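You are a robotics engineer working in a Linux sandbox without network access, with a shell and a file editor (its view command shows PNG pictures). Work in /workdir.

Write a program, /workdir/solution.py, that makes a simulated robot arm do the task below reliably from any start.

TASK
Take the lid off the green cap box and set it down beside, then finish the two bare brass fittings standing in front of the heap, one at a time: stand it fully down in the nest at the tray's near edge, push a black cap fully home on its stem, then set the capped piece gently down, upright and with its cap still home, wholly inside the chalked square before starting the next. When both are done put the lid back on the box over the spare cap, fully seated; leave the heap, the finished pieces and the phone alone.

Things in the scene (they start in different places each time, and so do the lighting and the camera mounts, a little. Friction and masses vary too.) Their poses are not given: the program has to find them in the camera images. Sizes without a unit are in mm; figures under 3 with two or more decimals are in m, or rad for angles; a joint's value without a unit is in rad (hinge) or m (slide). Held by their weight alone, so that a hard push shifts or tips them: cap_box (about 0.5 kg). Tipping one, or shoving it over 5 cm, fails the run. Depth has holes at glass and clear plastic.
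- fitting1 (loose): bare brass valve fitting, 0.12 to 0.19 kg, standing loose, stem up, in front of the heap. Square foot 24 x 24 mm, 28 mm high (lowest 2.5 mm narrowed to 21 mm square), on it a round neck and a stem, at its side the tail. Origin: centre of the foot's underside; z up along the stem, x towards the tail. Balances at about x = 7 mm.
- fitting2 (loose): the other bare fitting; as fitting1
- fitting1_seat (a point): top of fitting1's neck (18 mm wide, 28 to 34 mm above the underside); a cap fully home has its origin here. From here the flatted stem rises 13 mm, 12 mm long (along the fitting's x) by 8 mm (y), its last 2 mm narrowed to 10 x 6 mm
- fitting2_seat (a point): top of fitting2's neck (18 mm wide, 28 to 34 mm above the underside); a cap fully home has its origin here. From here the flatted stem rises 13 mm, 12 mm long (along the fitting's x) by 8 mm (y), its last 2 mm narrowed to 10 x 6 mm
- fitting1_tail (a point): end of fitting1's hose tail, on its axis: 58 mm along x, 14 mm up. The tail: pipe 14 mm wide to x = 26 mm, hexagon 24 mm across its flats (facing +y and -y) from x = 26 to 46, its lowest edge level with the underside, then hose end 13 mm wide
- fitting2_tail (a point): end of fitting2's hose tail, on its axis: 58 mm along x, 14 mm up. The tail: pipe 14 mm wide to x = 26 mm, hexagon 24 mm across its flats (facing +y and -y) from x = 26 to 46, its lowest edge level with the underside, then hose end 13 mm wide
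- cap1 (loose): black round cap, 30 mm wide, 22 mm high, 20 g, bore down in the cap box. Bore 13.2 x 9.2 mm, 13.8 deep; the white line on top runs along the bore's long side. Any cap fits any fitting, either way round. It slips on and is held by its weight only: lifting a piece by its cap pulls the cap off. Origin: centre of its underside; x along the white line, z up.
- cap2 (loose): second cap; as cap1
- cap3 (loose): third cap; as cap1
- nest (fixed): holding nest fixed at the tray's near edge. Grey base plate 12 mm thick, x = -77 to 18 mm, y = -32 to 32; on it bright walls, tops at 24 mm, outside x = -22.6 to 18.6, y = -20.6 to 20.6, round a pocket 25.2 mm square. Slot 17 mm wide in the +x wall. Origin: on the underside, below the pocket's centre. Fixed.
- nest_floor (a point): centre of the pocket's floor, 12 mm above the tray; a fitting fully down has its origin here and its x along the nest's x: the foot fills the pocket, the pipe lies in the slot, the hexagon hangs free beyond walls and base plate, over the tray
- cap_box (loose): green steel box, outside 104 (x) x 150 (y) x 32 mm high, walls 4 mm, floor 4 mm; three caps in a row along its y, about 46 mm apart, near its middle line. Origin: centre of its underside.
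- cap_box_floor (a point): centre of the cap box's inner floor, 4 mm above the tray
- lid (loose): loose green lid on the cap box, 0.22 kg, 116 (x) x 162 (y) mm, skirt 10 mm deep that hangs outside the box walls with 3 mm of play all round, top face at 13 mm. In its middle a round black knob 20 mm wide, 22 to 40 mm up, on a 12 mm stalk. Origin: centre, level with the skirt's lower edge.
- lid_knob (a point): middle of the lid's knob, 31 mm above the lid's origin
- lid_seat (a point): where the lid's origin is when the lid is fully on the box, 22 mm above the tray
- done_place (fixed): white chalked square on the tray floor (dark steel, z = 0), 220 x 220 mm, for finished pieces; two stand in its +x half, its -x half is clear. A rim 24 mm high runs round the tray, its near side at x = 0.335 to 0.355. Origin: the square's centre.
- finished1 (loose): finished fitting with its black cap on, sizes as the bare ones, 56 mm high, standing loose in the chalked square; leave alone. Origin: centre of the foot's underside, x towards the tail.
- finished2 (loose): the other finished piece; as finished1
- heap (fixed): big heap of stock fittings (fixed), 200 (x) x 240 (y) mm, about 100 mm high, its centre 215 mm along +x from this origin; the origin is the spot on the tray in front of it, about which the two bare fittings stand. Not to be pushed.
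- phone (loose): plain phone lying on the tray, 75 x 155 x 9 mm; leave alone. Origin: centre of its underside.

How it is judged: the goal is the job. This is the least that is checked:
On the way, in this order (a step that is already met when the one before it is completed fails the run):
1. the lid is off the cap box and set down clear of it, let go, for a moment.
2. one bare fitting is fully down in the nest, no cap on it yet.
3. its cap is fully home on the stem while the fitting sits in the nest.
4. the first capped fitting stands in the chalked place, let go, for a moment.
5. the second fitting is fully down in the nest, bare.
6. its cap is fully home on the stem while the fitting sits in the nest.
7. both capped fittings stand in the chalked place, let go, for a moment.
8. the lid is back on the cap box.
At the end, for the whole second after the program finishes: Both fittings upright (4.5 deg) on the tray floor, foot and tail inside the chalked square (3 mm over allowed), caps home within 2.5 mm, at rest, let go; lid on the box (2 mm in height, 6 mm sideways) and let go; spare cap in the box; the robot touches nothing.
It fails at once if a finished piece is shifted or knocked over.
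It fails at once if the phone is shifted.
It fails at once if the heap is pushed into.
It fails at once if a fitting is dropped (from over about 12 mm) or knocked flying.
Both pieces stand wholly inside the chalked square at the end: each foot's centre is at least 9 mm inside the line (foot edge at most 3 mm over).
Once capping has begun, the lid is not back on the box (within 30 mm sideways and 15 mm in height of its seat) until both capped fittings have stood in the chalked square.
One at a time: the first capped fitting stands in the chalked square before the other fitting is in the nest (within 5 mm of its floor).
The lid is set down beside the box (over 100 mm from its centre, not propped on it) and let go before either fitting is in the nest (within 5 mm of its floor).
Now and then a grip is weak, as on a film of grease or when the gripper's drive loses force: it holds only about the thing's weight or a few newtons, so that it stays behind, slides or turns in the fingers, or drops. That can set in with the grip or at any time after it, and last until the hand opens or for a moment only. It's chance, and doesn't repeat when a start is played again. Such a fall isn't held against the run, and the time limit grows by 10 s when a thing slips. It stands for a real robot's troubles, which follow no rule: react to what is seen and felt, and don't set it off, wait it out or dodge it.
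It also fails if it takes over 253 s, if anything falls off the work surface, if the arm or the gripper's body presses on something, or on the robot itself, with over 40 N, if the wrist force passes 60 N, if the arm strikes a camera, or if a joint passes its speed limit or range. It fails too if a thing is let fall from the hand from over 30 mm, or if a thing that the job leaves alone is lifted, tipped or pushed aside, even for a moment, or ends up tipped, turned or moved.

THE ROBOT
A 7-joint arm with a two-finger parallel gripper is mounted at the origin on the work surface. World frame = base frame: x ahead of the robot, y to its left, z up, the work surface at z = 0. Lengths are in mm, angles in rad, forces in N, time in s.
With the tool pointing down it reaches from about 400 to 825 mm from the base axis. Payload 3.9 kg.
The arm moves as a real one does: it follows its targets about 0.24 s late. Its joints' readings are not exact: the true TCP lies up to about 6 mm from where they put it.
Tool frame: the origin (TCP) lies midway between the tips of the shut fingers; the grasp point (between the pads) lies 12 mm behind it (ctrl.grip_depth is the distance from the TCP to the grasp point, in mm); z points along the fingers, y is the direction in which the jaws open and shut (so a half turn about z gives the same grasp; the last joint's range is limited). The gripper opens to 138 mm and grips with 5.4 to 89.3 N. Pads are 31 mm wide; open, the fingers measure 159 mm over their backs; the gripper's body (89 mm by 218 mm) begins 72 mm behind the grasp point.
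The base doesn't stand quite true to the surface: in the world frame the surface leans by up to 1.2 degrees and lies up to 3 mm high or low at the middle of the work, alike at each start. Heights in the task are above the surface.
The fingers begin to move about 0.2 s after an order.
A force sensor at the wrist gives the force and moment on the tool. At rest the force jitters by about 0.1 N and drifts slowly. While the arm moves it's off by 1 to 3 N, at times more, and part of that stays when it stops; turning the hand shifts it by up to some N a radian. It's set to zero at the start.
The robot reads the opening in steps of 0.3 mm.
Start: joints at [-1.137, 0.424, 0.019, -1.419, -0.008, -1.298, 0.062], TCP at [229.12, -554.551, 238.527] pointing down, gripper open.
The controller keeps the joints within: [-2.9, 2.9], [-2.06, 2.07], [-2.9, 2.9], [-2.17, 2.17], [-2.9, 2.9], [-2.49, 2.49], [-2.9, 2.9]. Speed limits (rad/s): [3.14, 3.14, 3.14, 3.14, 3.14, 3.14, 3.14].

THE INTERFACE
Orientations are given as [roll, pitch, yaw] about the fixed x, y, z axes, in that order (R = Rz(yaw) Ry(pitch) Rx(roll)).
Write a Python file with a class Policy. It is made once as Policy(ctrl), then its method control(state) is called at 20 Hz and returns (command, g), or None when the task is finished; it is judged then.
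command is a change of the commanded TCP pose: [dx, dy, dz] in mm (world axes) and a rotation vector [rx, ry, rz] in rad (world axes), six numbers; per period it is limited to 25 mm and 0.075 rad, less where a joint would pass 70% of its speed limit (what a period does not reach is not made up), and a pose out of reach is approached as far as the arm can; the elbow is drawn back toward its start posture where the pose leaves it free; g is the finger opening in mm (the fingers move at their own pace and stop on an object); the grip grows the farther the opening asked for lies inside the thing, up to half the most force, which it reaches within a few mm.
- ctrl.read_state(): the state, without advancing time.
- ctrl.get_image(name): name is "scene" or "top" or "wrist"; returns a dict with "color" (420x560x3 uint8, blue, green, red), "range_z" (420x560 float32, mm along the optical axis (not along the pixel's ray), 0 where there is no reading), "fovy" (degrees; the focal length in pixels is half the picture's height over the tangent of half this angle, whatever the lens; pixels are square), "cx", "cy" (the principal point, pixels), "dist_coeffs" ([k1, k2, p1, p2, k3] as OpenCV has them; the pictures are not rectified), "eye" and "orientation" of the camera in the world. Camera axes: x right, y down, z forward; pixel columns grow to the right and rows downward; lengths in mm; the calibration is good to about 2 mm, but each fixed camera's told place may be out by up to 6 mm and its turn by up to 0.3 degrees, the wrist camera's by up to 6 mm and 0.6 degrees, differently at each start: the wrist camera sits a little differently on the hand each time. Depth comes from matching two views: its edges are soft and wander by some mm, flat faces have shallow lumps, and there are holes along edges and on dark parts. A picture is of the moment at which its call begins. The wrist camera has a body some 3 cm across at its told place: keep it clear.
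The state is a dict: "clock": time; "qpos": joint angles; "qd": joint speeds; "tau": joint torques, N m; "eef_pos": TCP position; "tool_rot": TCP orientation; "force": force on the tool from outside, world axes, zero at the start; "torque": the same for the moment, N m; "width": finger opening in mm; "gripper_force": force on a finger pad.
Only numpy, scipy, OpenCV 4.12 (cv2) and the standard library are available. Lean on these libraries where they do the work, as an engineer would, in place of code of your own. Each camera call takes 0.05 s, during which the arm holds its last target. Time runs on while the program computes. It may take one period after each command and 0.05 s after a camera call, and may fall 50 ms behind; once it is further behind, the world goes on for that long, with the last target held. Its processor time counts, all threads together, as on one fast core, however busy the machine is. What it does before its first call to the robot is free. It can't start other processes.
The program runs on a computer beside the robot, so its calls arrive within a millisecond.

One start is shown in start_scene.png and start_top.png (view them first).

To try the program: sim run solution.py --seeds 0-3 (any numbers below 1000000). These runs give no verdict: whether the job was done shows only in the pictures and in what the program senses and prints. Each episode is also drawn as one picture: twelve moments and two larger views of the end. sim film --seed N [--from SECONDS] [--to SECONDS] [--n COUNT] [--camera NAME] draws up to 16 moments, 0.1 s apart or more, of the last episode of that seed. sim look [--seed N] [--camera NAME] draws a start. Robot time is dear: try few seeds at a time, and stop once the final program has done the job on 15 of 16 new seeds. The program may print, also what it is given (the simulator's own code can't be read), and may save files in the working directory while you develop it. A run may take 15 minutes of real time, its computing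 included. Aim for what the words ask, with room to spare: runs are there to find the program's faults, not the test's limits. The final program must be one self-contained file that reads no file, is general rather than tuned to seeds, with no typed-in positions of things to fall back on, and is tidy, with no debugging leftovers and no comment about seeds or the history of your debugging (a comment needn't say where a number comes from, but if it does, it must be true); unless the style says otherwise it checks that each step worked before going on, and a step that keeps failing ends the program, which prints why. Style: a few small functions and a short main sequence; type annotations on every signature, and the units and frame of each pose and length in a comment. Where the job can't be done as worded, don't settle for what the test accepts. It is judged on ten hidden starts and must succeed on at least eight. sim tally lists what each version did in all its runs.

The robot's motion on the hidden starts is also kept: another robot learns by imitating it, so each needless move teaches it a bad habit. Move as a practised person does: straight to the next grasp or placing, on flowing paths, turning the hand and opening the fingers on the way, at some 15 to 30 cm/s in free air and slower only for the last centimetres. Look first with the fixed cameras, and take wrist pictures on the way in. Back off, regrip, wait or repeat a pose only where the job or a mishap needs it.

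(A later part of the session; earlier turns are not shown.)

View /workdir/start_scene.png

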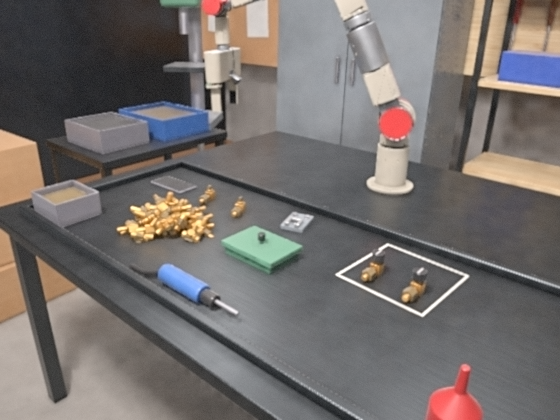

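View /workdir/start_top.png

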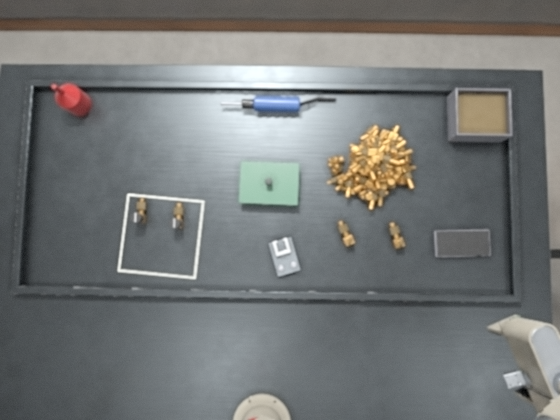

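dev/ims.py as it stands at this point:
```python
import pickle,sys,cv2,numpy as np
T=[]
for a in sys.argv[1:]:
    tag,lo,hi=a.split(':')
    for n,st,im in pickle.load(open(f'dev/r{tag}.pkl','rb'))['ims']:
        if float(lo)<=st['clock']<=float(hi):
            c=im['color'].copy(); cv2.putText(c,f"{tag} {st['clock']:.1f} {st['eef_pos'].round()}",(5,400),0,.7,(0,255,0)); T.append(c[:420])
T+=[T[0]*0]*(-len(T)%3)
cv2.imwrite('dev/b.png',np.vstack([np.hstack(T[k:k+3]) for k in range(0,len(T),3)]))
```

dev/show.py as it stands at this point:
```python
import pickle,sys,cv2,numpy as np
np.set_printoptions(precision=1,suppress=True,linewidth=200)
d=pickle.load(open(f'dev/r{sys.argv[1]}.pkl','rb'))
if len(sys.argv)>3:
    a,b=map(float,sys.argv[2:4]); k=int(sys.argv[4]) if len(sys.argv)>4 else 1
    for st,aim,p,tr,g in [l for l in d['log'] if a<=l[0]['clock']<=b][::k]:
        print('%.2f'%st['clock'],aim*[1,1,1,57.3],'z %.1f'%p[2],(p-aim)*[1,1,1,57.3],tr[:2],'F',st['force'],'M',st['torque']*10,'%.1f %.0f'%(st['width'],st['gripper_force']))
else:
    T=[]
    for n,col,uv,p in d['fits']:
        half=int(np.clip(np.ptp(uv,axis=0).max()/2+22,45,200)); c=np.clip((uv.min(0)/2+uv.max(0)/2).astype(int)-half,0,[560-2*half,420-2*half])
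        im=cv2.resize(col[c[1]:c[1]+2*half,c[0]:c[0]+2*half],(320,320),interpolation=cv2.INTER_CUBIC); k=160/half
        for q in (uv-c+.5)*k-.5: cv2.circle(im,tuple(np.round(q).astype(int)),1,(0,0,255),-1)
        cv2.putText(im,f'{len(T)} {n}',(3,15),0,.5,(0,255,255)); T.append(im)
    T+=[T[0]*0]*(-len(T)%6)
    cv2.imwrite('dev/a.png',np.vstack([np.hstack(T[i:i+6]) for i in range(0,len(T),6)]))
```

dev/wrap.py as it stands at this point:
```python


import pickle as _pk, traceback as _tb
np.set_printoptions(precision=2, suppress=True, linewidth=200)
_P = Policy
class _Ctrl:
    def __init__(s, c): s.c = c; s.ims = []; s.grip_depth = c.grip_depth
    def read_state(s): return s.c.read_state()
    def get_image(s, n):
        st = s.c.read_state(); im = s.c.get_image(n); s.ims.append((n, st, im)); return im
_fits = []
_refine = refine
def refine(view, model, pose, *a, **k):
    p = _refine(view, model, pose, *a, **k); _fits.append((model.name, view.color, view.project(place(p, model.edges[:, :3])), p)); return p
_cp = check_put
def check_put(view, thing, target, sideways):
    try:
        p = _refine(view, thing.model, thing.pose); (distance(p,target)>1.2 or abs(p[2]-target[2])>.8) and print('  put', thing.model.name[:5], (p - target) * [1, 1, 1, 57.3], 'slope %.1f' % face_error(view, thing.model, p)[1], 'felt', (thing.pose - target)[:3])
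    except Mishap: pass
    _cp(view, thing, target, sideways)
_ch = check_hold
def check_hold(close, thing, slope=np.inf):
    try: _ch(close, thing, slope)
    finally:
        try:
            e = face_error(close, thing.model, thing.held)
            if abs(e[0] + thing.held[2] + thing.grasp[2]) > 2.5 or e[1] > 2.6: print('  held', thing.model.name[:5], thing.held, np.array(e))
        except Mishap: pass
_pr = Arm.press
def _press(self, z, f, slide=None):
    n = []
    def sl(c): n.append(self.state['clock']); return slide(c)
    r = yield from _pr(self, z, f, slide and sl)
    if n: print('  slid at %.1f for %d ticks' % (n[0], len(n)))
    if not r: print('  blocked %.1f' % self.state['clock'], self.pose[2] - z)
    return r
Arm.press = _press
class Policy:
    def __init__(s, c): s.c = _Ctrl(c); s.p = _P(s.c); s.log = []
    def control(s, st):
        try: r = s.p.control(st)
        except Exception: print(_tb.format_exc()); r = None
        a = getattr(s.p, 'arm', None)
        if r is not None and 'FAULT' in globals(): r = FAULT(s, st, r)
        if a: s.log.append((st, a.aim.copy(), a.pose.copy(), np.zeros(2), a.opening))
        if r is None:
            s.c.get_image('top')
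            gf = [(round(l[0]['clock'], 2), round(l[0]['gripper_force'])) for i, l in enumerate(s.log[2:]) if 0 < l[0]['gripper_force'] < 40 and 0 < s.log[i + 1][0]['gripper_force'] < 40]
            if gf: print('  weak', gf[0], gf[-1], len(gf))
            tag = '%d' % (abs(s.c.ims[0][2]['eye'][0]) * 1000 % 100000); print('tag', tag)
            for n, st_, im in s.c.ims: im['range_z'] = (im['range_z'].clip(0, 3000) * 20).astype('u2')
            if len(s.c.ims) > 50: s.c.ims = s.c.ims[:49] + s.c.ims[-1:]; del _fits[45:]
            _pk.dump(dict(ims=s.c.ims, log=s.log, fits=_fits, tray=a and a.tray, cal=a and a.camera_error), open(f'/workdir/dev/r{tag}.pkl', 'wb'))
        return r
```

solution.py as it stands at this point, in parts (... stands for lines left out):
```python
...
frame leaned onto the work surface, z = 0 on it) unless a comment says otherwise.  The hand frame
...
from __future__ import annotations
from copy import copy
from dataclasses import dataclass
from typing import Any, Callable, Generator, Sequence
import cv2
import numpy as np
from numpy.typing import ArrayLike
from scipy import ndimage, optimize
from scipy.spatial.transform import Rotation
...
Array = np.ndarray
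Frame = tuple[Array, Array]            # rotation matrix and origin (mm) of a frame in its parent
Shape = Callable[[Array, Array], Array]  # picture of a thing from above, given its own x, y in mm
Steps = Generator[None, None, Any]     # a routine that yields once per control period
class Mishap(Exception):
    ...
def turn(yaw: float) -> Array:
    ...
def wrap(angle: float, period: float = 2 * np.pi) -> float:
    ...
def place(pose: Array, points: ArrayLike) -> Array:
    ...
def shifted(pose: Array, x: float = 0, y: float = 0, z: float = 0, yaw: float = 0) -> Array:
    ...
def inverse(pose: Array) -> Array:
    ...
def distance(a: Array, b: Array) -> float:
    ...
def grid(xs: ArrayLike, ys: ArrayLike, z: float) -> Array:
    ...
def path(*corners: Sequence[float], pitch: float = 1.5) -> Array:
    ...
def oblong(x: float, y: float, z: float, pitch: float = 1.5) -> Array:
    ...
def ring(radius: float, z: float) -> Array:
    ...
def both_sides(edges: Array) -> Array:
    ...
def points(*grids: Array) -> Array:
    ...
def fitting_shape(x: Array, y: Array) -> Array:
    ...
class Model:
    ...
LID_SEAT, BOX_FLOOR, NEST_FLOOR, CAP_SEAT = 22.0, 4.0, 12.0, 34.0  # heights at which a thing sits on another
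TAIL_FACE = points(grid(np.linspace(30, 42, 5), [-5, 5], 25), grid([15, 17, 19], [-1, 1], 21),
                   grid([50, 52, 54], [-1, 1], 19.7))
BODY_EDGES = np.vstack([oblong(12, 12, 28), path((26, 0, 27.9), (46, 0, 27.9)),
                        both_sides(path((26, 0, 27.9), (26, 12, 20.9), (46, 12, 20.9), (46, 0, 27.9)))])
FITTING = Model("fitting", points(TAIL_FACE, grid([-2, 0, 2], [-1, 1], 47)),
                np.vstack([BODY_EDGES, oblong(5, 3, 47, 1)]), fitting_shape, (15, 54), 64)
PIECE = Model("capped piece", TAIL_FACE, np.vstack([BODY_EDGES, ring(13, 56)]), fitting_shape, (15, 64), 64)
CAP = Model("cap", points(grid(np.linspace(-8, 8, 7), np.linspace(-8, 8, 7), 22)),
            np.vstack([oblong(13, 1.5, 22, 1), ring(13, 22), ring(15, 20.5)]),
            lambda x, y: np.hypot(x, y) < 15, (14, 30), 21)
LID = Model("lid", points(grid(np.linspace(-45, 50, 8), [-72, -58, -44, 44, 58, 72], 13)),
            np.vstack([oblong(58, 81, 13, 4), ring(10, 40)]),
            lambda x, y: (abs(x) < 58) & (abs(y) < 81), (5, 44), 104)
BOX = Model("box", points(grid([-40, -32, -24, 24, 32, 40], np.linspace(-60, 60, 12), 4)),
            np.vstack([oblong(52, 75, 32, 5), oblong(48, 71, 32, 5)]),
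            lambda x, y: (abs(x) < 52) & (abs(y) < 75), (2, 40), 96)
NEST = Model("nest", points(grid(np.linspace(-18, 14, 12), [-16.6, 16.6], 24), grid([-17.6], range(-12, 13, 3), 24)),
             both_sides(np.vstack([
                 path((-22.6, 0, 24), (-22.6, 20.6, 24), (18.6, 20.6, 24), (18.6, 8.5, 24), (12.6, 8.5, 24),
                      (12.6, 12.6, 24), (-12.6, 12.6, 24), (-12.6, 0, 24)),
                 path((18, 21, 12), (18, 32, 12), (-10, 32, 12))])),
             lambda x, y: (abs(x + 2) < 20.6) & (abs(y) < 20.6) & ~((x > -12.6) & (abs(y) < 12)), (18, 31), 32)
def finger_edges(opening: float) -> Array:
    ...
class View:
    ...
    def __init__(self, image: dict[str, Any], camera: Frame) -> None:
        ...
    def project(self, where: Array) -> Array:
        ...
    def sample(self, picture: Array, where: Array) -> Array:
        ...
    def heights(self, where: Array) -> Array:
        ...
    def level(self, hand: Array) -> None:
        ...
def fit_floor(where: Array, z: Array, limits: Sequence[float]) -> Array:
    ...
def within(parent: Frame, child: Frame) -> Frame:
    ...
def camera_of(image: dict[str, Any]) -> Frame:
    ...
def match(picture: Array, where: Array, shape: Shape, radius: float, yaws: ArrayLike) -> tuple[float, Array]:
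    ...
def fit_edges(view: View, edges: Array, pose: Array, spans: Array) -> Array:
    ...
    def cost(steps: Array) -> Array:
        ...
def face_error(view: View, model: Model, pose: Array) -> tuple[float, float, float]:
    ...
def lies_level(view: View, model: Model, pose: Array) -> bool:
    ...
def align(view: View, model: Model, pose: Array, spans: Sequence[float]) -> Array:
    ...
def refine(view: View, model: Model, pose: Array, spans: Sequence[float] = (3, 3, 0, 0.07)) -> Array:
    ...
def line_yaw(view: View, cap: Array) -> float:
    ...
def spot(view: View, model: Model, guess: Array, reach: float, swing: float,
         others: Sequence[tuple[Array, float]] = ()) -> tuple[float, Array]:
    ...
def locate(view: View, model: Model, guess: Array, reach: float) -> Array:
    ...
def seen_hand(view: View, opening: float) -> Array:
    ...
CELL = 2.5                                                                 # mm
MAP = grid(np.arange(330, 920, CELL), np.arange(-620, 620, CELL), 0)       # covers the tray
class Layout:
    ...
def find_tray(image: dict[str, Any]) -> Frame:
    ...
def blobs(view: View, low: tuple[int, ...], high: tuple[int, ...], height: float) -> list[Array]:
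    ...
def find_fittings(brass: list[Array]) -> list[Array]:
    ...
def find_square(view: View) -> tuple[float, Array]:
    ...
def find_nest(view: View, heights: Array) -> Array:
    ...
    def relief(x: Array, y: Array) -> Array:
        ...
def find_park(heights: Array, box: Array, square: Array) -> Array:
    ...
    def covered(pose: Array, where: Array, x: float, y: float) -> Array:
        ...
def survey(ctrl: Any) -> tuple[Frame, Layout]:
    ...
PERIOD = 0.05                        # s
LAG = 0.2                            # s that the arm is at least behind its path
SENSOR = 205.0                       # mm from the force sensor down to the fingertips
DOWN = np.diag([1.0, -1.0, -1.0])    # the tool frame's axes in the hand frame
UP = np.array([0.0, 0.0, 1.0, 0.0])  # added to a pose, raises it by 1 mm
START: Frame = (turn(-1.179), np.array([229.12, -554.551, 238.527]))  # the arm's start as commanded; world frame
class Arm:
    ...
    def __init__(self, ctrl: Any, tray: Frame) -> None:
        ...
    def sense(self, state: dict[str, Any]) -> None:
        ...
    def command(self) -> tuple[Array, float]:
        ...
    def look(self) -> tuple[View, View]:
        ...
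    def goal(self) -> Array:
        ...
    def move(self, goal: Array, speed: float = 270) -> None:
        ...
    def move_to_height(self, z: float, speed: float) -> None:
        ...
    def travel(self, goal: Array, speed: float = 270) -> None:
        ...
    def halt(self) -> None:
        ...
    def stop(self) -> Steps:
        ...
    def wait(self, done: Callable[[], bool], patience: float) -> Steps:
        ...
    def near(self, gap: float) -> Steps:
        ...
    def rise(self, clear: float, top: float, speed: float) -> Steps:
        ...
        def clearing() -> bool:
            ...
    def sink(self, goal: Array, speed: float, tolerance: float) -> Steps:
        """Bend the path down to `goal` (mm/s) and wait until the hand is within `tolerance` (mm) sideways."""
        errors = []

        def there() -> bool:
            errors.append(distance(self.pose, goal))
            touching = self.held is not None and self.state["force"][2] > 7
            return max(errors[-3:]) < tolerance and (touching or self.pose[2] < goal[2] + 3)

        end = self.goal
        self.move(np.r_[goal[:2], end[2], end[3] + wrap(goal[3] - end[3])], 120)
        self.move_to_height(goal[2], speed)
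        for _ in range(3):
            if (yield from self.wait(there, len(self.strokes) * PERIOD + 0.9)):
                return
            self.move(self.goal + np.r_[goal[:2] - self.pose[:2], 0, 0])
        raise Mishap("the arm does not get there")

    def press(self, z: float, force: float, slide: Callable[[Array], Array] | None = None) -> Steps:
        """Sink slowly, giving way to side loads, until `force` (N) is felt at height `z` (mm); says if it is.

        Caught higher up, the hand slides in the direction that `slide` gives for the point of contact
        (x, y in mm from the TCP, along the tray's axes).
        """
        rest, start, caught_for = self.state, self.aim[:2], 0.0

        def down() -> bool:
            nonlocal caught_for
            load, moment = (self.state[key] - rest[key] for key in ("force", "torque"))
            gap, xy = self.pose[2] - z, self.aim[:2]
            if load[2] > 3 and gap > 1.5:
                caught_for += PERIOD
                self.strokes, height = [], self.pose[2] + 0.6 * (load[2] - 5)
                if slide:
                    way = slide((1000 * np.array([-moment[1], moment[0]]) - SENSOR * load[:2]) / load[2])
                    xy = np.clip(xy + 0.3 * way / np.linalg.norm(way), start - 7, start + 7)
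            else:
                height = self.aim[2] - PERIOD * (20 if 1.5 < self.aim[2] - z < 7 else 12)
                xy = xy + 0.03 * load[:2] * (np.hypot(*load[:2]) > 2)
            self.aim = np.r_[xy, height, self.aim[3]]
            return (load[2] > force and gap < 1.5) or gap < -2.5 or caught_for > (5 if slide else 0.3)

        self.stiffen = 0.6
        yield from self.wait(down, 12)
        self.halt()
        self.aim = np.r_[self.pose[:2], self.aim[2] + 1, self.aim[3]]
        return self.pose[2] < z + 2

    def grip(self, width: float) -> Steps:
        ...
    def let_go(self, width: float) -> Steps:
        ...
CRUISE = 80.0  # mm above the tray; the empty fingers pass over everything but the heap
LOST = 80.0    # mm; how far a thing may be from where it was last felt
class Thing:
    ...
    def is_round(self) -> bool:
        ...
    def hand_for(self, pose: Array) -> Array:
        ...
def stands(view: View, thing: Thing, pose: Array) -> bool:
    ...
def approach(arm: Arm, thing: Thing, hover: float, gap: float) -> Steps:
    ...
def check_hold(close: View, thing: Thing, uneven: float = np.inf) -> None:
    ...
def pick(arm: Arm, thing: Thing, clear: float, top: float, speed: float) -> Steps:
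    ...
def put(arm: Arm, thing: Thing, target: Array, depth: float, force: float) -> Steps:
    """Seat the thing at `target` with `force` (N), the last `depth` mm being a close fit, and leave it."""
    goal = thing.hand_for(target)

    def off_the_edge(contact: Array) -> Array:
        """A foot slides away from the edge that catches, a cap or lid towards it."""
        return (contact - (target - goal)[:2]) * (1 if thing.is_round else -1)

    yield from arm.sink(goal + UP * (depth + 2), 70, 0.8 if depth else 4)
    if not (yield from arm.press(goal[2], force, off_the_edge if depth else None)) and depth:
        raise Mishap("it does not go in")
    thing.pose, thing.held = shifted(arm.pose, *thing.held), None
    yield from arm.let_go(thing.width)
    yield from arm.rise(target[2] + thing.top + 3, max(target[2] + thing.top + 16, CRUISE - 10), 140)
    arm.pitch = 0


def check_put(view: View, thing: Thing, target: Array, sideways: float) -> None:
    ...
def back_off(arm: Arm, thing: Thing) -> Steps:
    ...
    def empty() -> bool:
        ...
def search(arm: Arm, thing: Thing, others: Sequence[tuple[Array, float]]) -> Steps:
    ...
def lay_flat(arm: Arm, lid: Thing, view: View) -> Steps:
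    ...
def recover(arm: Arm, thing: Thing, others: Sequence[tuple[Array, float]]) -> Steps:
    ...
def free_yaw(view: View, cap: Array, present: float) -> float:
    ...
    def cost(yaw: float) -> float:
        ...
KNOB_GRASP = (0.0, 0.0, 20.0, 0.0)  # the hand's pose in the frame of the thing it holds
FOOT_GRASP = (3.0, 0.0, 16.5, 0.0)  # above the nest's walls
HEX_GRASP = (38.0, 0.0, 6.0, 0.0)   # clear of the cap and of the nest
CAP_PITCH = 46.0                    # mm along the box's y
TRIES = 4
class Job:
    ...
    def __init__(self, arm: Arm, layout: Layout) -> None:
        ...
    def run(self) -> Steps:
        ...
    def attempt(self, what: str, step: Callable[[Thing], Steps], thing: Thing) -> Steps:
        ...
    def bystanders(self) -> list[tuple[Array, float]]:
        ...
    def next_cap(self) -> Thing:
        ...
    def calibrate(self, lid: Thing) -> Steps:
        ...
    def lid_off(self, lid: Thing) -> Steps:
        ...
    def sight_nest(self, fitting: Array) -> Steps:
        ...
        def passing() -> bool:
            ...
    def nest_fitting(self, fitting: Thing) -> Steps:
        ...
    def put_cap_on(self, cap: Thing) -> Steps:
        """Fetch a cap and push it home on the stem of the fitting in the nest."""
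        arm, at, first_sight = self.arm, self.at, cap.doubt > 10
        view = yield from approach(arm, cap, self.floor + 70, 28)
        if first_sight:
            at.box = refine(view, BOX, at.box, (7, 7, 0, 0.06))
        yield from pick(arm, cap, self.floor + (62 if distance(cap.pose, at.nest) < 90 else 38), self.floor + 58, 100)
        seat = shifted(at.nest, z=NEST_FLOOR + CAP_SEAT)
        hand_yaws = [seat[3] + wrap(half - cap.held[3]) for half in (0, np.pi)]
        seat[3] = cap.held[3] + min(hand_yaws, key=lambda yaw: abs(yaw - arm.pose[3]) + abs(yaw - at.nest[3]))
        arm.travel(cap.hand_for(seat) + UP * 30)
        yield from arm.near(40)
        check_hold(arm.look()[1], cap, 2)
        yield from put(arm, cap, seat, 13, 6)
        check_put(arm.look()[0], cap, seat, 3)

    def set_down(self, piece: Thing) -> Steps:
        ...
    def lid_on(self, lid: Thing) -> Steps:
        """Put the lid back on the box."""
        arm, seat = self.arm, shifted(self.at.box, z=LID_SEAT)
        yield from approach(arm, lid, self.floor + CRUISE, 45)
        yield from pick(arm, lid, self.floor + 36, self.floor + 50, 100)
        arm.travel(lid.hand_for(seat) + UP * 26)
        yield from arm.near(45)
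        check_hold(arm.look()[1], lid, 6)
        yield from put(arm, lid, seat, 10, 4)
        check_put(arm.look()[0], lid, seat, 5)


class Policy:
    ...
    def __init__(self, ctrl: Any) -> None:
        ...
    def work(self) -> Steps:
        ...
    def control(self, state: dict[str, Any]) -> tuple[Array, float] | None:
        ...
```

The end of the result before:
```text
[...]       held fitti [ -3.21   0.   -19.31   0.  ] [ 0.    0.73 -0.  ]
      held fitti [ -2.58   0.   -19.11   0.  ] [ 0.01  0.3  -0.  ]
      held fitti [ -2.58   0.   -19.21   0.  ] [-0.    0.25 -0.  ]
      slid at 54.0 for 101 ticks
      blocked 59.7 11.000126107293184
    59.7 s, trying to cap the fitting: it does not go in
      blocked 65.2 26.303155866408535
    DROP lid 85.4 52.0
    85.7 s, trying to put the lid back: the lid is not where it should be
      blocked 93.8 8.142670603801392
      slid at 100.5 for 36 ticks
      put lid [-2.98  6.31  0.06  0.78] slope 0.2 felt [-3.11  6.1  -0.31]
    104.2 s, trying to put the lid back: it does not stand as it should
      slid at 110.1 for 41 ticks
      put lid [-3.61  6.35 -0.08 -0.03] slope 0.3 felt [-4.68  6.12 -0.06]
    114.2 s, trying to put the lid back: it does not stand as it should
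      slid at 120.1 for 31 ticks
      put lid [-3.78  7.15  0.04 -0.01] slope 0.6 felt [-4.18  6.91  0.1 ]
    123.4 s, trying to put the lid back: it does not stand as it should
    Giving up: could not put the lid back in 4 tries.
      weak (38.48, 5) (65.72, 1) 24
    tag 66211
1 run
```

```bash
cd /workdir && python3 dev/ims.py 66211:44:70;  python3 dev/show.py 66211 52 66 3
```

View /workdir/dev/b.png

```text
52.02 [528.7   9.1  60.8  -7.2] z 61.7 [ 36.1   3.6   1.  -20.5] [0. 0.] F [-0.3  0.4 -0.6] M [ 0.4  0.2 -0.1] 29.1 45
52.17 [512.    7.1  62.3   3.9] z 63.4 [ 36.2   3.6   1.1 -20.4] [0. 0.] F [-0.1 -1.4 -0.4] M [ 0.4  0.3 -0. ] 29.1 45
52.33 [495.3   5.2  63.9  15.1] z 65.1 [ 36.4   3.6   1.3 -20.3] [0. 0.] F [-1.3 -1.3 -1.1] M [ 0.4  0.2 -0.1] 29.1 45
52.48 [478.6   3.3  65.4  26.2] z 66.8 [ 36.5   3.6   1.4 -20.2] [0. 0.] F [-0.9  0.7 -0.4] M [ 0.5  0.2 -0. ] 29.1 45
52.62 [463.7   1.6  66.8  36.1] z 68.4 [ 34.8   3.4   1.6 -19. ] [0. 0.] F [-0.8 -0.9 -0.4] M [ 0.4  0.3 -0. ] 29.1 45
52.83 [457.    0.9  65.   40.8] z 70.5 [ 19.7   1.3   5.5 -10.4] [0. 0.] F [-1.7 -0.9 -0.5] M [ 0.4  0.4 -0.1] 29.1 45
52.98 [456.4   0.8  57.   41.3] z 70.6 [10.5 -0.  13.6 -4.4] [0. 0.] F [-0.2 -1.2 -0.1] M [0.5 0.4 0. ] 29.1 45
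53.12 [456.4   0.8  52.5  41.3] z 67.3 [ 6.5  0.2 14.9 -1.1] [0. 0.] F [-0.4 -0.9 -1.1] M [ 0.7  0.4 -0.1] 29.1 45
53.27 [456.4   0.8  52.3  41.3] z 61.7 [ 4.3 -0.5  9.4 -0.1] [0. 0.] F [-0.6 -1.1 -1.3] M [ 0.4  0.3 -0.1] 29.1 45
53.42 [456.4   0.8  52.3  41.3] z 56.3 [ 1.9 -0.4  4.   0. ] [0. 0.] F [-0.4 -0.7 -1.2] M [ 0.5  0.2 -0.2] 29.1 45
53.58 [456.4   0.8  52.3  41.3] z 53.7 [ 0.5 -0.1  1.4  0.1] [0. 0.] F [-0.8 -0.8 -1.3] M [ 0.5  0.2 -0.3] 29.1 45
53.73 [456.4   0.8  51.1  41.3] z 52.2 [-1.  -0.   1.1  0.1] [0. 0.] F [-0.7 -0.9 -0.6] M [ 0.4  0.2 -0.3] 29.1 45
53.88 [456.4   0.8  49.3  41.3] z 50.9 [-2.3  0.5  1.6  0.1] [0. 0.] F [-0.2 -0.5 -0.8] M [ 0.6  0.1 -0.1] 29.1 45
54.02 [456.7   1.4  50.4  41.3] z 49.9 [-2.1 -0.4 -0.6  0.1] [0. 0.] F [-1.2 -0.4  4.8] M [ 1.6  1.2 -0.1] 29.1 45
54.17 [457.2   2.   50.8  41.3] z 49.9 [-0.6 -1.  -0.9  0.1] [0. 0.] F [-1.1 -0.7  5.4] M [ 0.7  0.7 -0.2] 29.1 45
54.33 [457.9   2.5  49.8  41.3] z 50.2 [-1.3 -0.9  0.3  0. ] [0. 0.] F [-1.1 -1.5  3.4] M [-0.7  0.5 -0.3] 29.1 45
54.48 [458.7   2.6  50.4  41.3] z 50.1 [-0.9 -0.6 -0.3 -0. ] [0. 0.] F [-1.  -1.6  4.3] M [-1.9  0.7 -0.2] 29.1 45
54.62 [458.4   2.6  48.9  41.3] z 49.3 [0.2 0.8 0.5 0. ] [0. 0.] F [-0.5 -0.8 -1.7] M [ 0.2  0.3 -0.2] 29.1 45
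54.77 [458.4   2.6  47.1  41.3] z 49.2 [-0.1  0.3  2.1  0. ] [0. 0.] F [-0.5 -1.1 -0.6] M [ 0.   0.2 -0.2] 29.1 45
54.92 [458.4   2.6  45.3  41.3] z 48.1 [-0.9 -0.1  2.9  0. ] [0. 0.] F [-0.9 -0.8  0.9] M [ 0.6  0.4 -0.2] 29.1 45
55.08 [458.    3.2  50.4  41.3] z 47.6 [ 0.1 -0.7 -2.7  0. ] [0. 0.] F [-2.1 -0.7  8.4] M [ 0.4  3.9 -0.4] 29.1 45
55.23 [457.9   3.   48.1  41.3] z 48.0 [ 0.7 -0.3 -0.1 -0. ] [0. 0.] F [-1.3 -1.6  4.1] M [-1.2  2.  -0.2] 29.1 45
55.38 [457.6   3.8  47.1  41.3] z 48.1 [ 0.4 -1.   1.  -0. ] [0. 0.] F [-0.8 -1.9  2.3] M [-1.6  1.4 -0.2] 29.1 45
55.52 [457.8   4.1  45.7  41.3] z 48.2 [ 0.  -0.8  2.5 -0. ] [0. 0.] F [ 0.1 -2.4  1.4] M [-2.5 -0.4 -0.2] 29.1 45
55.67 [457.    4.5  49.6  41.3] z 47.9 [ 0.9 -1.5 -1.7 -0.1] [0. 0.] F [-0.4 -2.6  6.6] M [-3.5  0.7 -0.2] 29.1 45
55.83 [457.1   5.   47.5  41.3] z 48.1 [ 0.8 -1.7  0.6 -0.1] [0. 0.] F [-0.3 -3.   2.8] M [-3.9 -0.5 -0.1] 29.1 45
55.98 [456.9   5.4  47.7  41.3] z 48.3 [ 0.9 -1.6  0.6 -0.1] [0. 0.] F [ 0.1 -2.8  2.9] M [-4.3 -0.6 -0.1] 29.1 45
56.12 [456.3   5.8  48.3  41.3] z 48.4 [ 1.4 -1.5  0.1 -0.2] [0. 0.] F [ 0.2 -2.9  3.6] M [-4.3 -0.7 -0.1] 29.1 45
56.27 [456.8   6.5  48.6  41.3] z 48.4 [ 0.9 -2.  -0.2  0.1] [0. 0.] F [-0.3 -3.3  4.3] M [-5.  -0.5 -0.1] 29.1 45
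56.42 [457.6   6.9  48.4  41.3] z 48.7 [-0.3 -1.7  0.3 -0.1] [0. 0.] F [-0.3 -2.9  3.4] M [-3.9 -1.3 -0.2] 29.1 45
56.58 [458.2   7.3  49.7  41.3] z 48.7 [-0.7 -1.5 -1.  -0.1] [0. 0.] F [-0.4 -3.6  5.5] M [-5.5 -0.2 -0.2] 29.1 45
56.73 [458.    7.5  49.   41.3] z 49.0 [-0.5 -0.9  0.  -0.1] [0. 0.] F [-0.4 -2.8  3.8] M [-3.9  0.1 -0.1] 29.1 45
56.88 [458.5   7.4  49.5  41.3] z 49.1 [-0.9 -0.2 -0.4 -0. ] [0. 0.] F [-0.5 -2.8  4.5] M [-4.3  0.  -0.2] 29.1 45
57.02 [458.7   6.5  49.4  41.3] z 49.2 [-1.1  0.9 -0.2 -0. ] [0. 0.] F [-0.5 -2.5  4.1] M [-3.9 -0.  -0.2] 29.1 45
57.17 [459.6   6.5  49.2  41.3] z 49.2 [-2.   0.9  0.  -0.1] [0. 0.] F [-0.7 -2.6  3.8] M [-3.4  0.1 -0.2] 29.1 45
57.33 [460.5   6.6  50.   41.3] z 49.1 [-2.3  0.6 -0.9 -0.2] [0. 0.] F [-1.4 -2.5  5.3] M [-3.4  1.8 -0.3] 29.1 45
57.48 [460.4   6.2  49.9  41.3] z 49.3 [-0.7  1.  -0.6 -0.2] [0. 0.] F [-1.4 -2.2  4.9] M [-2.8  2.6 -0.2] 29.1 45
57.62 [460.3   5.3  49.8  41.3] z 49.5 [ 0.3  2.2 -0.3 -0. ] [0. 0.] F [-1.6 -2.1  4.3] M [-3.   2.4 -0.3] 29.1 45
57.77 [460.3   4.4  49.6  41.3] z 49.5 [ 0.2  3.1 -0.   0.2] [0. 0.] F [-1.4 -2.1  3.9] M [-3.   2.1 -0.3] 29.1 45
57.92 [460.8   3.9  49.7  41.3] z 49.5 [-0.4  3.7 -0.2  0.4] [0. 0.] F [-1.9 -2.   4.2] M [-3.   2.5 -0.4] 29.1 45
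58.08 [461.1   3.9  47.5  41.3] z 49.3 [-0.7  1.1  1.8  0.2] [0. 0.] F [-0.8 -1.6 -0.1] M [-0.4  0.6 -0.3] 29.1 45
58.23 [461.    4.1  47.7  41.3] z 48.3 [-1.  -0.8  0.6  0.1] [0. 0.] F [-1.3 -2.2  2.9] M [-1.8  2.5 -0.2] 29.1 45
58.38 [460.2   4.1  50.4  41.3] z 48.0 [ 0.1 -0.8 -2.4  0. ] [0. 0.] F [-3.2 -2.4  7.8] M [-3.5  6.3 -0.4] 29.1 45
58.52 [459.3   4.   49.   41.3] z 48.2 [ 1.  -0.6 -0.8  0. ] [0. 0.] F [-2.5 -3.1  5.2] M [-4.5  4.6 -0.3] 29.1 45
58.67 [459.4   3.6  48.4  41.3] z 48.2 [ 0.8 -0.  -0.2 -0. ] [0. 0.] F [-2.1 -3.1  4.2] M [-4.7  3.4 -0.3] 29.1 45
58.83 [459.6   2.8  48.6  41.3] z 48.3 [ 0.6  1.  -0.4  0. ] [0. 0.] F [-2.3 -3.   4.5] M [-4.6  3.9 -0.3] 29.1 45
58.98 [458.7   2.9  48.6  41.3] z 48.3 [ 1.4  0.7 -0.3 -0. ] [0. 0.] F [-2.1 -2.3  4.4] M [-2.8  4.2 -0.3] 29.1 45
59.12 [459.    3.3  47.4  41.3] z 48.4 [1.4 0.1 0.9 0. ] [0. 0.] F [-2.3 -1.9  2.3] M [-1.8  3.6 -0.3] 29.1 45
59.27 [458.7   3.7  47.6  41.3] z 48.3 [ 1.  -0.3  0.7  0. ] [0. 0.] F [-1.2 -1.9  2.7] M [-2.   2.  -0.1] 29.1 45
59.42 [459.2   4.1  48.1  41.3] z 48.1 [ 0.1 -0.7  0.1  0. ] [0. 0.] F [-1.5 -2.5  3.8] M [-3.3  1.8 -0.3] 29.1 45
59.58 [459.9   4.6  48.   41.3] z 48.2 [-0.7 -0.9  0.2  0. ] [0. 0.] F [-1.  -3.2  3.5] M [-4.5  1.1 -0.2] 29.1 45
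59.73 [459.2   4.   48.3  41.3] z 48.3 [0.  0.  0.  0.1] [0. 0.] F [-0.8 -2.9  3.5] M [-4.5  0.8 -0.2] 29.1 45
59.88 [459.2   4.   48.3  41.3] z 48.4 [-0.2  0.3  0.1  0.1] [0. 0.] F [-0.3 -2.8  3.5] M [-4.3 -0.4 -0.1] 29.1 45
60.02 [459.2   4.   48.5  41.3] z 48.4 [-0.2  0.2 -0.1 -0. ] [0. 0.] F [-0.1 -2.4  3.4] M [-3.4 -0.3 -0.1] 29.1 45
60.17 [459.2   4.   52.7  41.3] z 48.5 [-0.2  0.3 -4.2 -0.1] [0. 0.] F [-0.4 -2.8  2.2] M [-3.6 -0.3 -0.1] 29.1 45
60.33 [459.2   4.   60.1  41.3] z 49.1 [ -0.5   1.2 -11.1  -0.1] [0. 0.] F [-0.1 -1.5 -0.8] M [-0.6 -0.4 -0.1] 29.1 45
60.48 [459.2   4.   62.3  41.3] z 51.7 [ -1.8   1.2 -10.6  -0.1] [0. 0.] F [-0.8 -1.6 -1.3] M [ 0.5  0.3 -0.2] 29.1 45
60.62 [460.5   4.1  62.3  40.1] z 57.7 [-2.   1.  -4.6  1.1] [0. 0.] F [-0.3 -1.1 -0.6] M [ 0.4 -0.1 -0.1] 29.1 45
60.77 [467.3   4.7  62.3  33.5] z 60.7 [-8.1 -0.1 -1.7  7.3] [0. 0.] F [-0.1 -0.9 -0.1] M [ 0.5  0.3 -0.2] 29.1 45
60.92 [478.3   5.8  62.3  22.9] z 64.1 [-15.6  -2.1   1.7  15. ] [0. 0.] F [-1.3 -1.2 -0.8] M [ 0.3  0.4 -0.1] 29.1 45
61.08 [489.8   6.8  62.3  11.9] z 65.8 [-20.5  -2.4   3.4  18.8] [0. 0.] F [-1.  -1.5 -0.6] M [ 0.5  0.3 -0.1] 29.1 45
61.23 [501.2   7.9  62.3   0.8] z 66.0 [-21.9  -2.4   3.7  20. ] [0. 0.] F [ 0.1 -0.7 -0.1] M [ 0.4  0.2 -0.1] 29.1 45
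61.38 [512.7   9.   62.3 -10.2] z 66.0 [-22.3  -2.2   3.7  20.3] [0. 0.] F [-0.2 -0.9 -0.4] M [ 0.5  0.1 -0.2] 29.1 45
61.52 [524.1  10.   62.3 -21.2] z 66.0 [-22.4  -2.1   3.7  20.3] [0. 0.] F [-0.5 -0.3 -1.3] M [ 0.4  0.1 -0.1] 29.1 45
61.67 [535.6  11.1  62.3 -32.3] z 66.0 [-22.5  -2.    3.7  20.3] [0. 0.] F [-1.7 -0.6 -0.5] M [ 0.4  0.1 -0.1] 29.1 45
61.83 [547.   12.2  62.3 -43.3] z 66.0 [-22.6  -1.8   3.7  20.2] [0. 0.] F [-1.4 -0.4  0.7] M [0.4 0.1 0. ] 29.1 45
61.98 [558.5  13.3  62.3 -54.3] z 66.0 [-22.6  -1.7   3.7  20.1] [0. 0.] F [-0.4 -0.1 -0.1] M [ 0.4  0.1 -0.1] 29.1 45
62.12 [569.9  14.3  62.3 -65.3] z 66.0 [-22.7  -1.6   3.7  20. ] [0. 0.] F [-0.5  0.8 -1.6] M [0.4 0.2 0. ] 29.1 45
62.27 [581.4  15.4  62.3 -76.4] z 66.0 [-22.7  -1.4   3.7  20. ] [0. 0.] F [-0.1 -0.2 -1.7] M [ 0.4  0.  -0. ] 29.1 45
62.42 [592.8  16.5  62.3 -87.4] z 66.0 [-22.8  -1.3   3.7  20. ] [0. 0.] F [ 0.4  0.4 -0.3] M [ 0.3  0.2 -0.1] 29.1 45
62.58 [604.3  17.6  62.3 -98.4] z 66.0 [-22.8  -1.2   3.7  20. ] [0. 0.] F [ 0.6 -0.2 -1.1] M [ 0.4  0.2 -0. ] 29.1 45
62.73 [ 615.7   18.6   62.3 -109.5] z 66.0 [-22.8  -1.1   3.7  20. ] [0. 0.] F [-0.7  0.5 -0.7] M [ 0.4  0.1 -0.1] 29.1 45
62.88 [ 627.1   19.7   62.3 -120.4] z 66.0 [-22.8  -0.9   3.7  20. ] [0. 0.] F [ 0.1  0.2 -1.7] M [ 0.4  0.2 -0. ] 29.1 45
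63.02 [ 635.9   20.5   62.3 -128.9] z 66.0 [-20.1  -0.6   3.6  17.4] [0. 0.] F [ 1.   0.8 -0.6] M [ 0.3  0.1 -0.1] 29.1 45
63.17 [ 638.6   20.8   62.3 -131.5] z 65.9 [-12.1   0.2   3.6  10. ] [0. 0.] F [ 1.  -0.1 -0.5] M [ 0.1  0.1 -0.1] 29.1 45
63.33 [ 638.6   20.8   62.3 -131.5] z 66.3 [-3.   1.5  4.   3.6] [0. 0.] F [ 1.6  0.1 -0.9] M [ 0.8 -0.4 -0.2] 29.1 45
63.48 [ 638.6   20.8   59.7 -131.5] z 66.3 [-0.6 -1.3  6.6  0.6] [0. 0.] F [ 0.5 -1.4 -0.8] M [-0.5  0.3 -0.2] 29.1 45
63.62 [ 638.6   20.8   53.5 -131.5] z 62.5 [-0.8  0.3  9.   0.1] [0. 0.] F [ 0.5 -0.2 -1.5] M [ 0.4  0.4 -0.1] 29.1 45
63.77 [ 638.6   20.8   44.6 -131.5] z 58.6 [ 2.3  1.  14.   0.1] [0. 0.] F [ 0.7  0.3 -0.3] M [ 0.5  0.3 -0.1] 29.1 45
63.92 [ 638.6   20.8   35.4 -131.5] z 50.7 [ 2.  -0.3 15.3  0. ] [0. 0.] F [ 0.4 -0.3 -0.7] M [ 0.2  0.4 -0.1] 29.1 45
64.08 [ 638.6   20.8   26.1 -131.5] z 41.8 [-2.2 -0.2 15.7 -0. ] [0. 0.] F [ 0.5  0.1 -1.4] M [ 0.4  0.3 -0.2] 29.1 45
64.22 [ 638.6   20.8   17.  -131.5] z 36.1 [ 0.2  0.2 19.1 -0. ] [0. 0.] F [ 1.3 -0.5 -0.6] M [ 0.4  0.2 -0.1] 29.1 45
64.38 [ 638.6   20.8    9.5 -131.5] z 29.0 [ 2.   0.  19.4 -0. ] [0. 0.] F [ 1.3 -0.5 -0.5] M [0.2 0.  0. ] 29.1 45
64.53 [ 638.6   20.8   26.9 -131.5] z 21.0 [ 1.2  0.1 -5.9  0.6] [0. 0.] F [-1.   2.  14.2] M [6.9 4.1 1.1] 29.1 51
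64.67 [ 638.6   20.8   31.6 -131.5] z 20.1 [  1.5   0.1 -11.5   0.7] [0. 0.] F [-3.4  1.2 23.5] M [ 7.3 10.5  0.7] 29.1 56
64.83 [ 638.6   20.8   22.8 -131.5] z 22.5 [ 0.7 -0.4 -0.4 -0. ] [0. 0.] F [ 0.4 -0.4 -0.7] M [ 0.   0.1 -0.4] 29.1 45
64.97 [ 638.6   20.8   21.  -131.5] z 21.8 [-0.4 -0.3  0.8  0. ] [0. 0.] F [ 1.  -0.2  1.3] M [ 0.5  0.2 -0.1] 29.1 46
65.12 [ 638.6   20.8   20.9 -131.5] z 21.7 [-0.4 -0.3  0.8 -0. ] [0. 0.] F [ 0.8 -0.2  3.1] M [ 0.8  0.6 -0.1] 29.1 47
65.28 [ 638.2   20.5   21.6 -131.5] z 21.5 [-0.   0.  -0.1 -0. ] [0. 0.] F [ 0.9 -0.5  4.8] M [ 1.   0.7 -0.1] 29.1 48
65.42 [ 638.2   20.5   21.6 -131.5] z 21.8 [ 1.7 -1.   0.1  0. ] [0. 0.] F [ 0.9 -2.1  3.2] M [-3.3  0.3 -0.2] 34.9 2
65.58 [ 638.2   20.5   23.8 -131.5] z 21.9 [ 1.6 -0.7 -2.   0.1] [0. 0.] F [ 2.  -1.7  4.5] M [-1.8 -1.  -0.1] 51.0 2
65.72 [ 638.2   20.5   36.  -131.5] z 22.0 [  1.   -0.2 -13.9   0.1] [0. 0.] F [ 1.7 -1.5  1.2] M [-2.  -1.6 -0.2] 52.0 1
65.88 [ 638.2   20.5   55.6 -131.5] z 25.6 [ -2.9   1.7 -30.    0.1] [0. 0.] F [ 0.6 -0.1 -2.1] M [ 0.6  0.3 -0. ] 52.0 0
```

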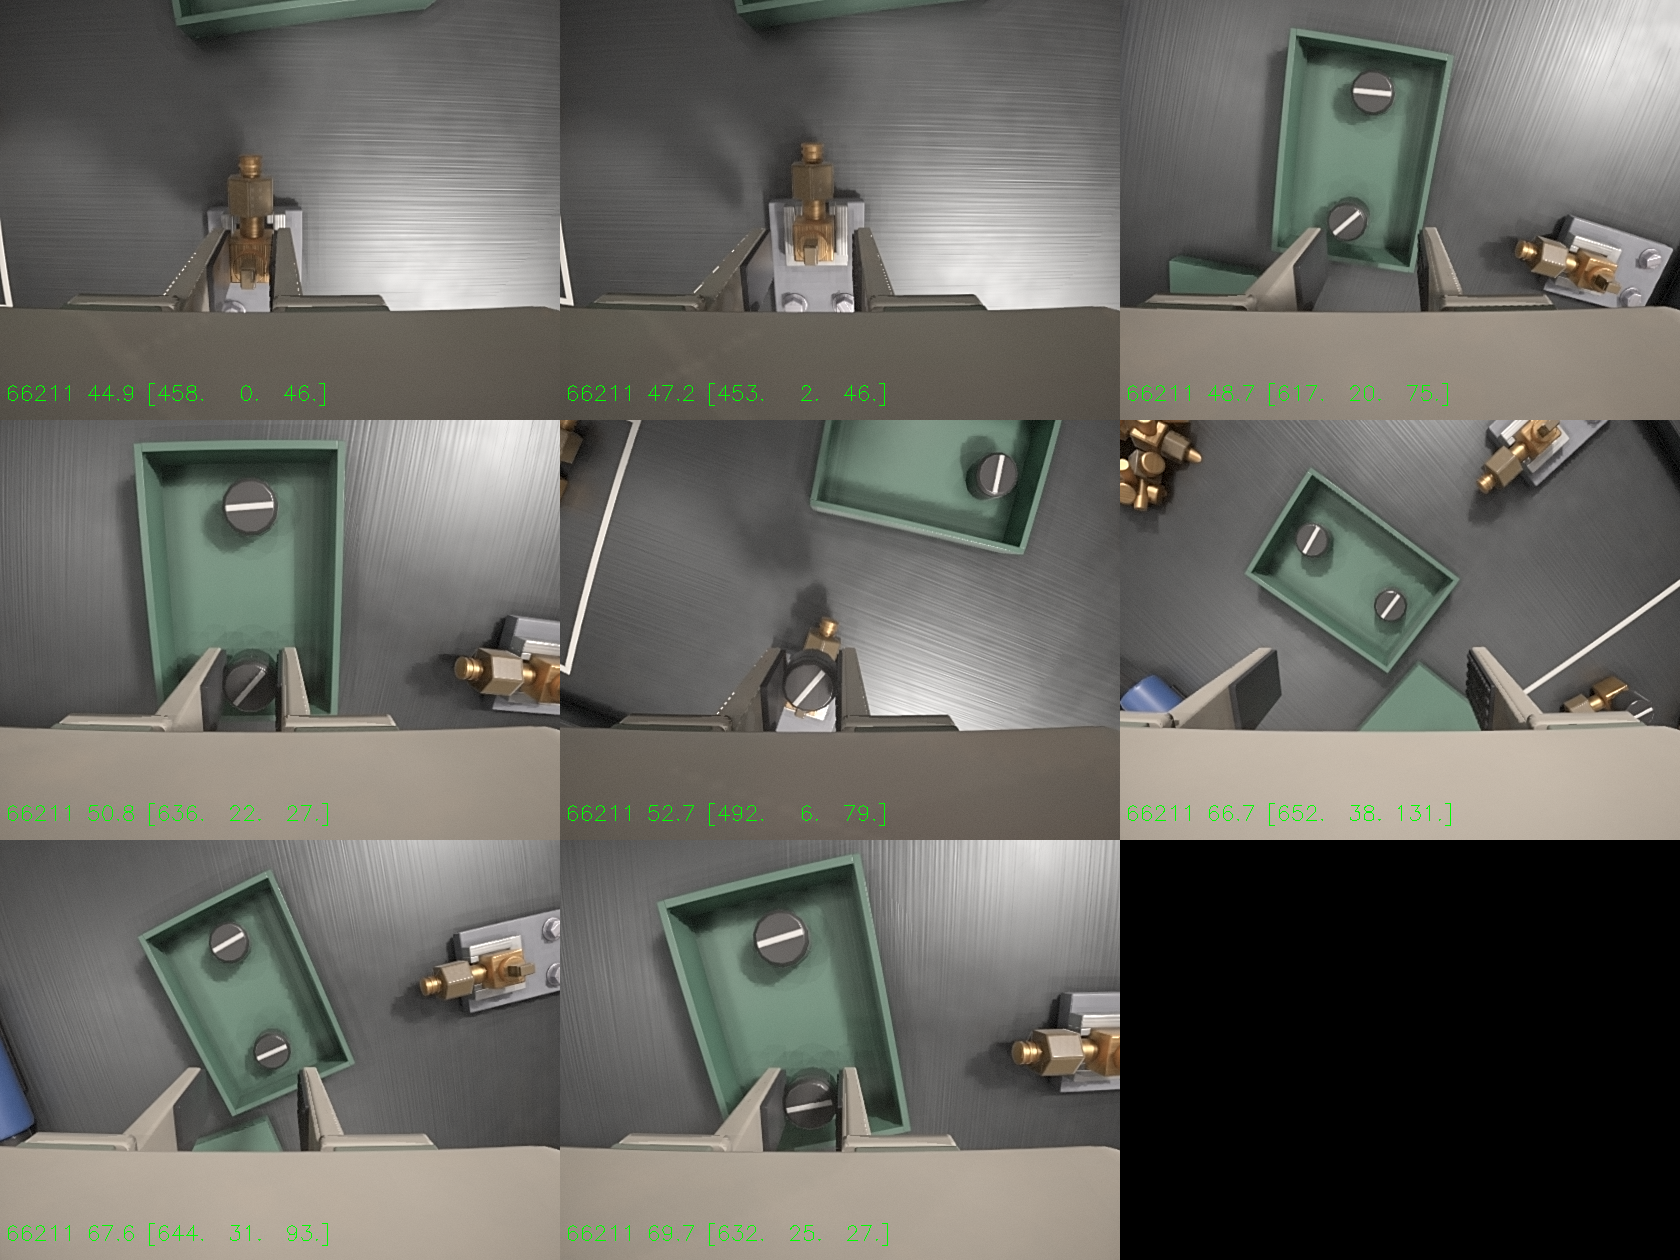

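```bash
cd /workdir && python3 - <<'E'
s=open('solution.py').read()
def rep(a,b):
    global s
    assert s.count(a)==1,(s.count(a),a); s=s.replace(a,b)
rep('''and wait until the hand is within `tolerance` (mm) sideways."""
        errors = []
''','''and wait until the hand keeps within `tolerance` (mm) sideways."""
        poses = [self.pose] * 2
''')
rep('''            errors.append(distance(self.pose, goal))
            touching = self.held is not None and self.state["force"][2] > 7
            return max(errors[-3:]) < tolerance and (touching or self.pose[2] < goal[2] + 3)
''','''            poses.append(self.pose)
            soon = self.pose + (self.pose - poses[-3]) * LAG / (2 * PERIOD)
            touching = self.held is not None and self.state["force"][2] > 7
            return (max(distance(pose, goal) for pose in (poses[-2], self.pose, soon)) < tolerance
                    and (touching or self.pose[2] < goal[2] + 3))
''')
rep('''    def press(self, z: float, force: float, slide: Callable[[Array], Array] | None = None) -> Steps:''',
'''    def press(self, z: float, force: float, slide: Callable[[Array], Array] | None = None, reach: float = 0) -> Steps:''')
rep('''        Caught higher up, the hand slides in the direction that `slide` gives for the point of contact
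        (x, y in mm from the TCP, along the tray's axes).''','''        Caught higher up, the hand slides by up to `reach` (mm) in the direction that `slide` gives for the
        point of contact (x, y in mm from the TCP, along the tray's axes).''')
rep("start - 7, start + 7)","start - reach, start + reach)")
rep('''    if not (yield from arm.press(goal[2], force, off_the_edge if depth else None)) and depth:
''','''    seated = yield from arm.press(goal[2], force, off_the_edge if depth else None, 7 if thing.model is LID else 3)
    if depth and not seated:
''')
rep('''            at.box = refine(view, BOX, at.box, (7, 7, 0, 0.06))
''','''            at.box, cap.home = refine(view, BOX, at.box, (7, 7, 0, 0.06)), cap.pose
''')
rep('''        check_put(arm.look()[0], lid, seat, 5)
''','''        check_put(arm.look()[0], lid, seat, 12)  # level at this height, its skirt must be round the box
''')
open('solution.py','w').write(s)
E
cat > dev/sinkstat.py <<'E'
import pickle,sys,numpy as np
np.set_printoptions(precision=1,suppress=True,linewidth=200)
for tag in sys.argv[1:]:
    L=pickle.load(open(f'dev/r{tag}.pkl','rb'))['log']; out=[]; run=[]
    for a,b in zip(L,L[1:]):
        dz=b[1][2]-a[1][2]
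        if abs(dz+.6)<1e-6 or abs(dz+1)<1e-6: run.append(b)
        elif run:
            if len(run)>10: out.append('%.0f:w%.0f %.1f'%(run[0][0]['clock'],run[0][0]['width'],max(np.hypot(*(r[2]-r[1])[:2]) for r in run[:9])))
            run=[]
    print(tag,out)
E
cat solution.py dev/wrap.py > dev/t.py; sim run dev/t.py --seeds 20-23 | grep -v drawn | tee dev/o.txt; python3 dev/sinkstat.py $(grep tag dev/o.txt | awk '{print $2}'); echo old; python3 dev/sinkstat.py 54384 66923 72066 40740 71771 32353 44934
```

```text
seed 20: ran (8.92 s, 0.07 s of it while the program computed)
  peaks (forces smoothed over 0.04 s; joint_speed as a share of its limit): {'wrist_N': 4.1, 'joint_speed': 0.15}
  printed:
    Traceback (most recent call last):
      File "/workdir/dev/t.py", line 1087, in control
        try: r = s.p.control(st)
                 ~~~~~~~~~~~^^^^
      File "/workdir/dev/t.py", line 1040, in control
        next(self.steps)
        ~~~~^^^^^^^^^^^^
      File "/workdir/dev/t.py", line 1033, in work
        yield from Job(self.arm, layout).run()
      File "/workdir/dev/t.py", line 862, in run
        yield from self.attempt("take the lid off", self.lid_off, lid)
      File "/workdir/dev/t.py", line 883, in attempt
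        return (yield from step(thing))
                ^^^^^^^^^^^^^^^^^^^^^^
      File "/workdir/dev/t.py", line 929, in lid_off
        yield from put(arm, lid, at.park, 0, 3)
      File "/workdir/dev/t.py", line 742, in put
        seated = yield from arm.press(goal[2], force, off_the_edge if depth else None, 7 if thing.model is LID else 3)
                            ~~~~~~~~~^^^^^^^^^^^^^^^^^^^^^^^^^^^^^^^^^^^^^^^^^^^^^^^^^^^^^^^^^^^^^^^^^^^^^^^^^^^^^^^^^
    TypeError: _press() takes from 3 to 4 positional arguments but 5 were given
    
    tag 66211
seed 21: ran (12.77 s, 0.07 s of it while the program computed)
  peaks (forces smoothed over 0.04 s; joint_speed as a share of its limit): {'wrist_N': 4.18, 'joint_speed': 0.15}
  printed:
    7.3 s, picking the lid: the grip has gone weak
    Traceback (most recent call last):
      File "/workdir/dev/t.py", line 1087, in control
        try: r = s.p.control(st)
                 ~~~~~~~~~~~^^^^
      File "/workdir/dev/t.py", line 1040, in control
        next(self.steps)
        ~~~~^^^^^^^^^^^^
      File "/workdir/dev/t.py", line 1033, in work
        yield from Job(self.arm, layout).run()
      File "/workdir/dev/t.py", line 862, in run
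        yield from self.attempt("take the lid off", self.lid_off, lid)
      File "/workdir/dev/t.py", line 883, in attempt
        return (yield from step(thing))
                ^^^^^^^^^^^^^^^^^^^^^^
      File "/workdir/dev/t.py", line 929, in lid_off
        yield from put(arm, lid, at.park, 0, 3)
      File "/workdir/dev/t.py", line 742, in put
        seated = yield from arm.press(goal[2], force, off_the_edge if depth else None, 7 if thing.model is LID else 3)
                            ~~~~~~~~~^^^^^^^^^^^^^^^^^^^^^^^^^^^^^^^^^^^^^^^^^^^^^^^^^^^^^^^^^^^^^^^^^^^^^^^^^^^^^^^^^
    TypeError: _press() takes from 3 to 4 positional arguments but 5 were given
    
      weak (7.38, 18) (11.43, 36) 65
    tag 65899
seed 22: ran (9.02 s, 0.07 s of it while the program computed)
  peaks (forces smoothed over 0.04 s; joint_speed as a share of its limit): {'wrist_N': 4.68, 'joint_speed': 0.15}
  printed:
    Traceback (most recent call last):
      File "/workdir/dev/t.py", line 1087, in control
        try: r = s.p.control(st)
                 ~~~~~~~~~~~^^^^
      File "/workdir/dev/t.py", line 1040, in control
        next(self.steps)
        ~~~~^^^^^^^^^^^^
      File "/workdir/dev/t.py", line 1033, in work
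        yield from Job(self.arm, layout).run()
      File "/workdir/dev/t.py", line 862, in run
        yield from self.attempt("take the lid off", self.lid_off, lid)
      File "/workdir/dev/t.py", line 883, in attempt
        return (yield from step(thing))
                ^^^^^^^^^^^^^^^^^^^^^^
      File "/workdir/dev/t.py", line 929, in lid_off
        yield from put(arm, lid, at.park, 0, 3)
      File "/workdir/dev/t.py", line 742, in put
        seated = yield from arm.press(goal[2], force, off_the_edge if depth else None, 7 if thing.model is LID else 3)
                            ~~~~~~~~~^^^^^^^^^^^^^^^^^^^^^^^^^^^^^^^^^^^^^^^^^^^^^^^^^^^^^^^^^^^^^^^^^^^^^^^^^^^^^^^^^
    TypeError: _press() takes from 3 to 4 positional arguments but 5 were given
    
    tag 38731
seed 23: ran (9.97 s, 0.07 s of it while the program computed)
  peaks (forces smoothed over 0.04 s; joint_speed as a share of its limit): {'wrist_N': 4.45, 'joint_speed': 0.15}
  printed:
    Traceback (most recent call last):
      File "/workdir/dev/t.py", line 1087, in control
        try: r = s.p.control(st)
                 ~~~~~~~~~~~^^^^
      File "/workdir/dev/t.py", line 1040, in control
        next(self.steps)
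        ~~~~^^^^^^^^^^^^
      File "/workdir/dev/t.py", line 1033, in work
        yield from Job(self.arm, layout).run()
      File "/workdir/dev/t.py", line 862, in run
        yield from self.attempt("take the lid off", self.lid_off, lid)
      File "/workdir/dev/t.py", line 883, in attempt
        return (yield from step(thing))
                ^^^^^^^^^^^^^^^^^^^^^^
      File "/workdir/dev/t.py", line 929, in lid_off
        yield from put(arm, lid, at.park, 0, 3)
      File "/workdir/dev/t.py", line 742, in put
        seated = yield from arm.press(goal[2], force, off_the_edge if depth else None, 7 if thing.model is LID else 3)
                            ~~~~~~~~~^^^^^^^^^^^^^^^^^^^^^^^^^^^^^^^^^^^^^^^^^^^^^^^^^^^^^^^^^^^^^^^^^^^^^^^^^^^^^^^^^
    TypeError: _press() takes from 3 to 4 positional arguments but 5 were given
    
    tag 56082
4 run
66211 []
65899 []
38731 []
56082 []
old
54384 ['16:w24 0.3', '24:w30 0.6', '32:w24 1.7', '49:w24 0.4', '57:w29 0.4', '72:w19 0.6']
66923 ['17:w24 0.2', '25:w29 0.5', '32:w24 2.0', '50:w24 0.3', '58:w29 0.6', '73:w19 0.5']
72066 ['18:w24 0.4', '25:w29 0.7', '42:w24 0.6', '50:w29 0.6', '65:w19 0.6']
40740 ['17:w24 0.9', '26:w29 2.4', '43:w24 0.4', '52:w29 0.7', '66:w19 0.4', '67:w19 0.5']
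71771 ['17:w24 1.2', '25:w29 0.6', '44:w24 0.6', '52:w29 0.5', '68:w19 0.4']
32353 ['16:w24 0.1', '23:w29 0.5', '41:w24 0.4', '49:w29 0.6', '64:w19 0.5']
44934 ['17:w24 1.2', '25:w29 0.4', '43:w24 1.0', '51:w29 0.6', '65:w19 0.4']
```

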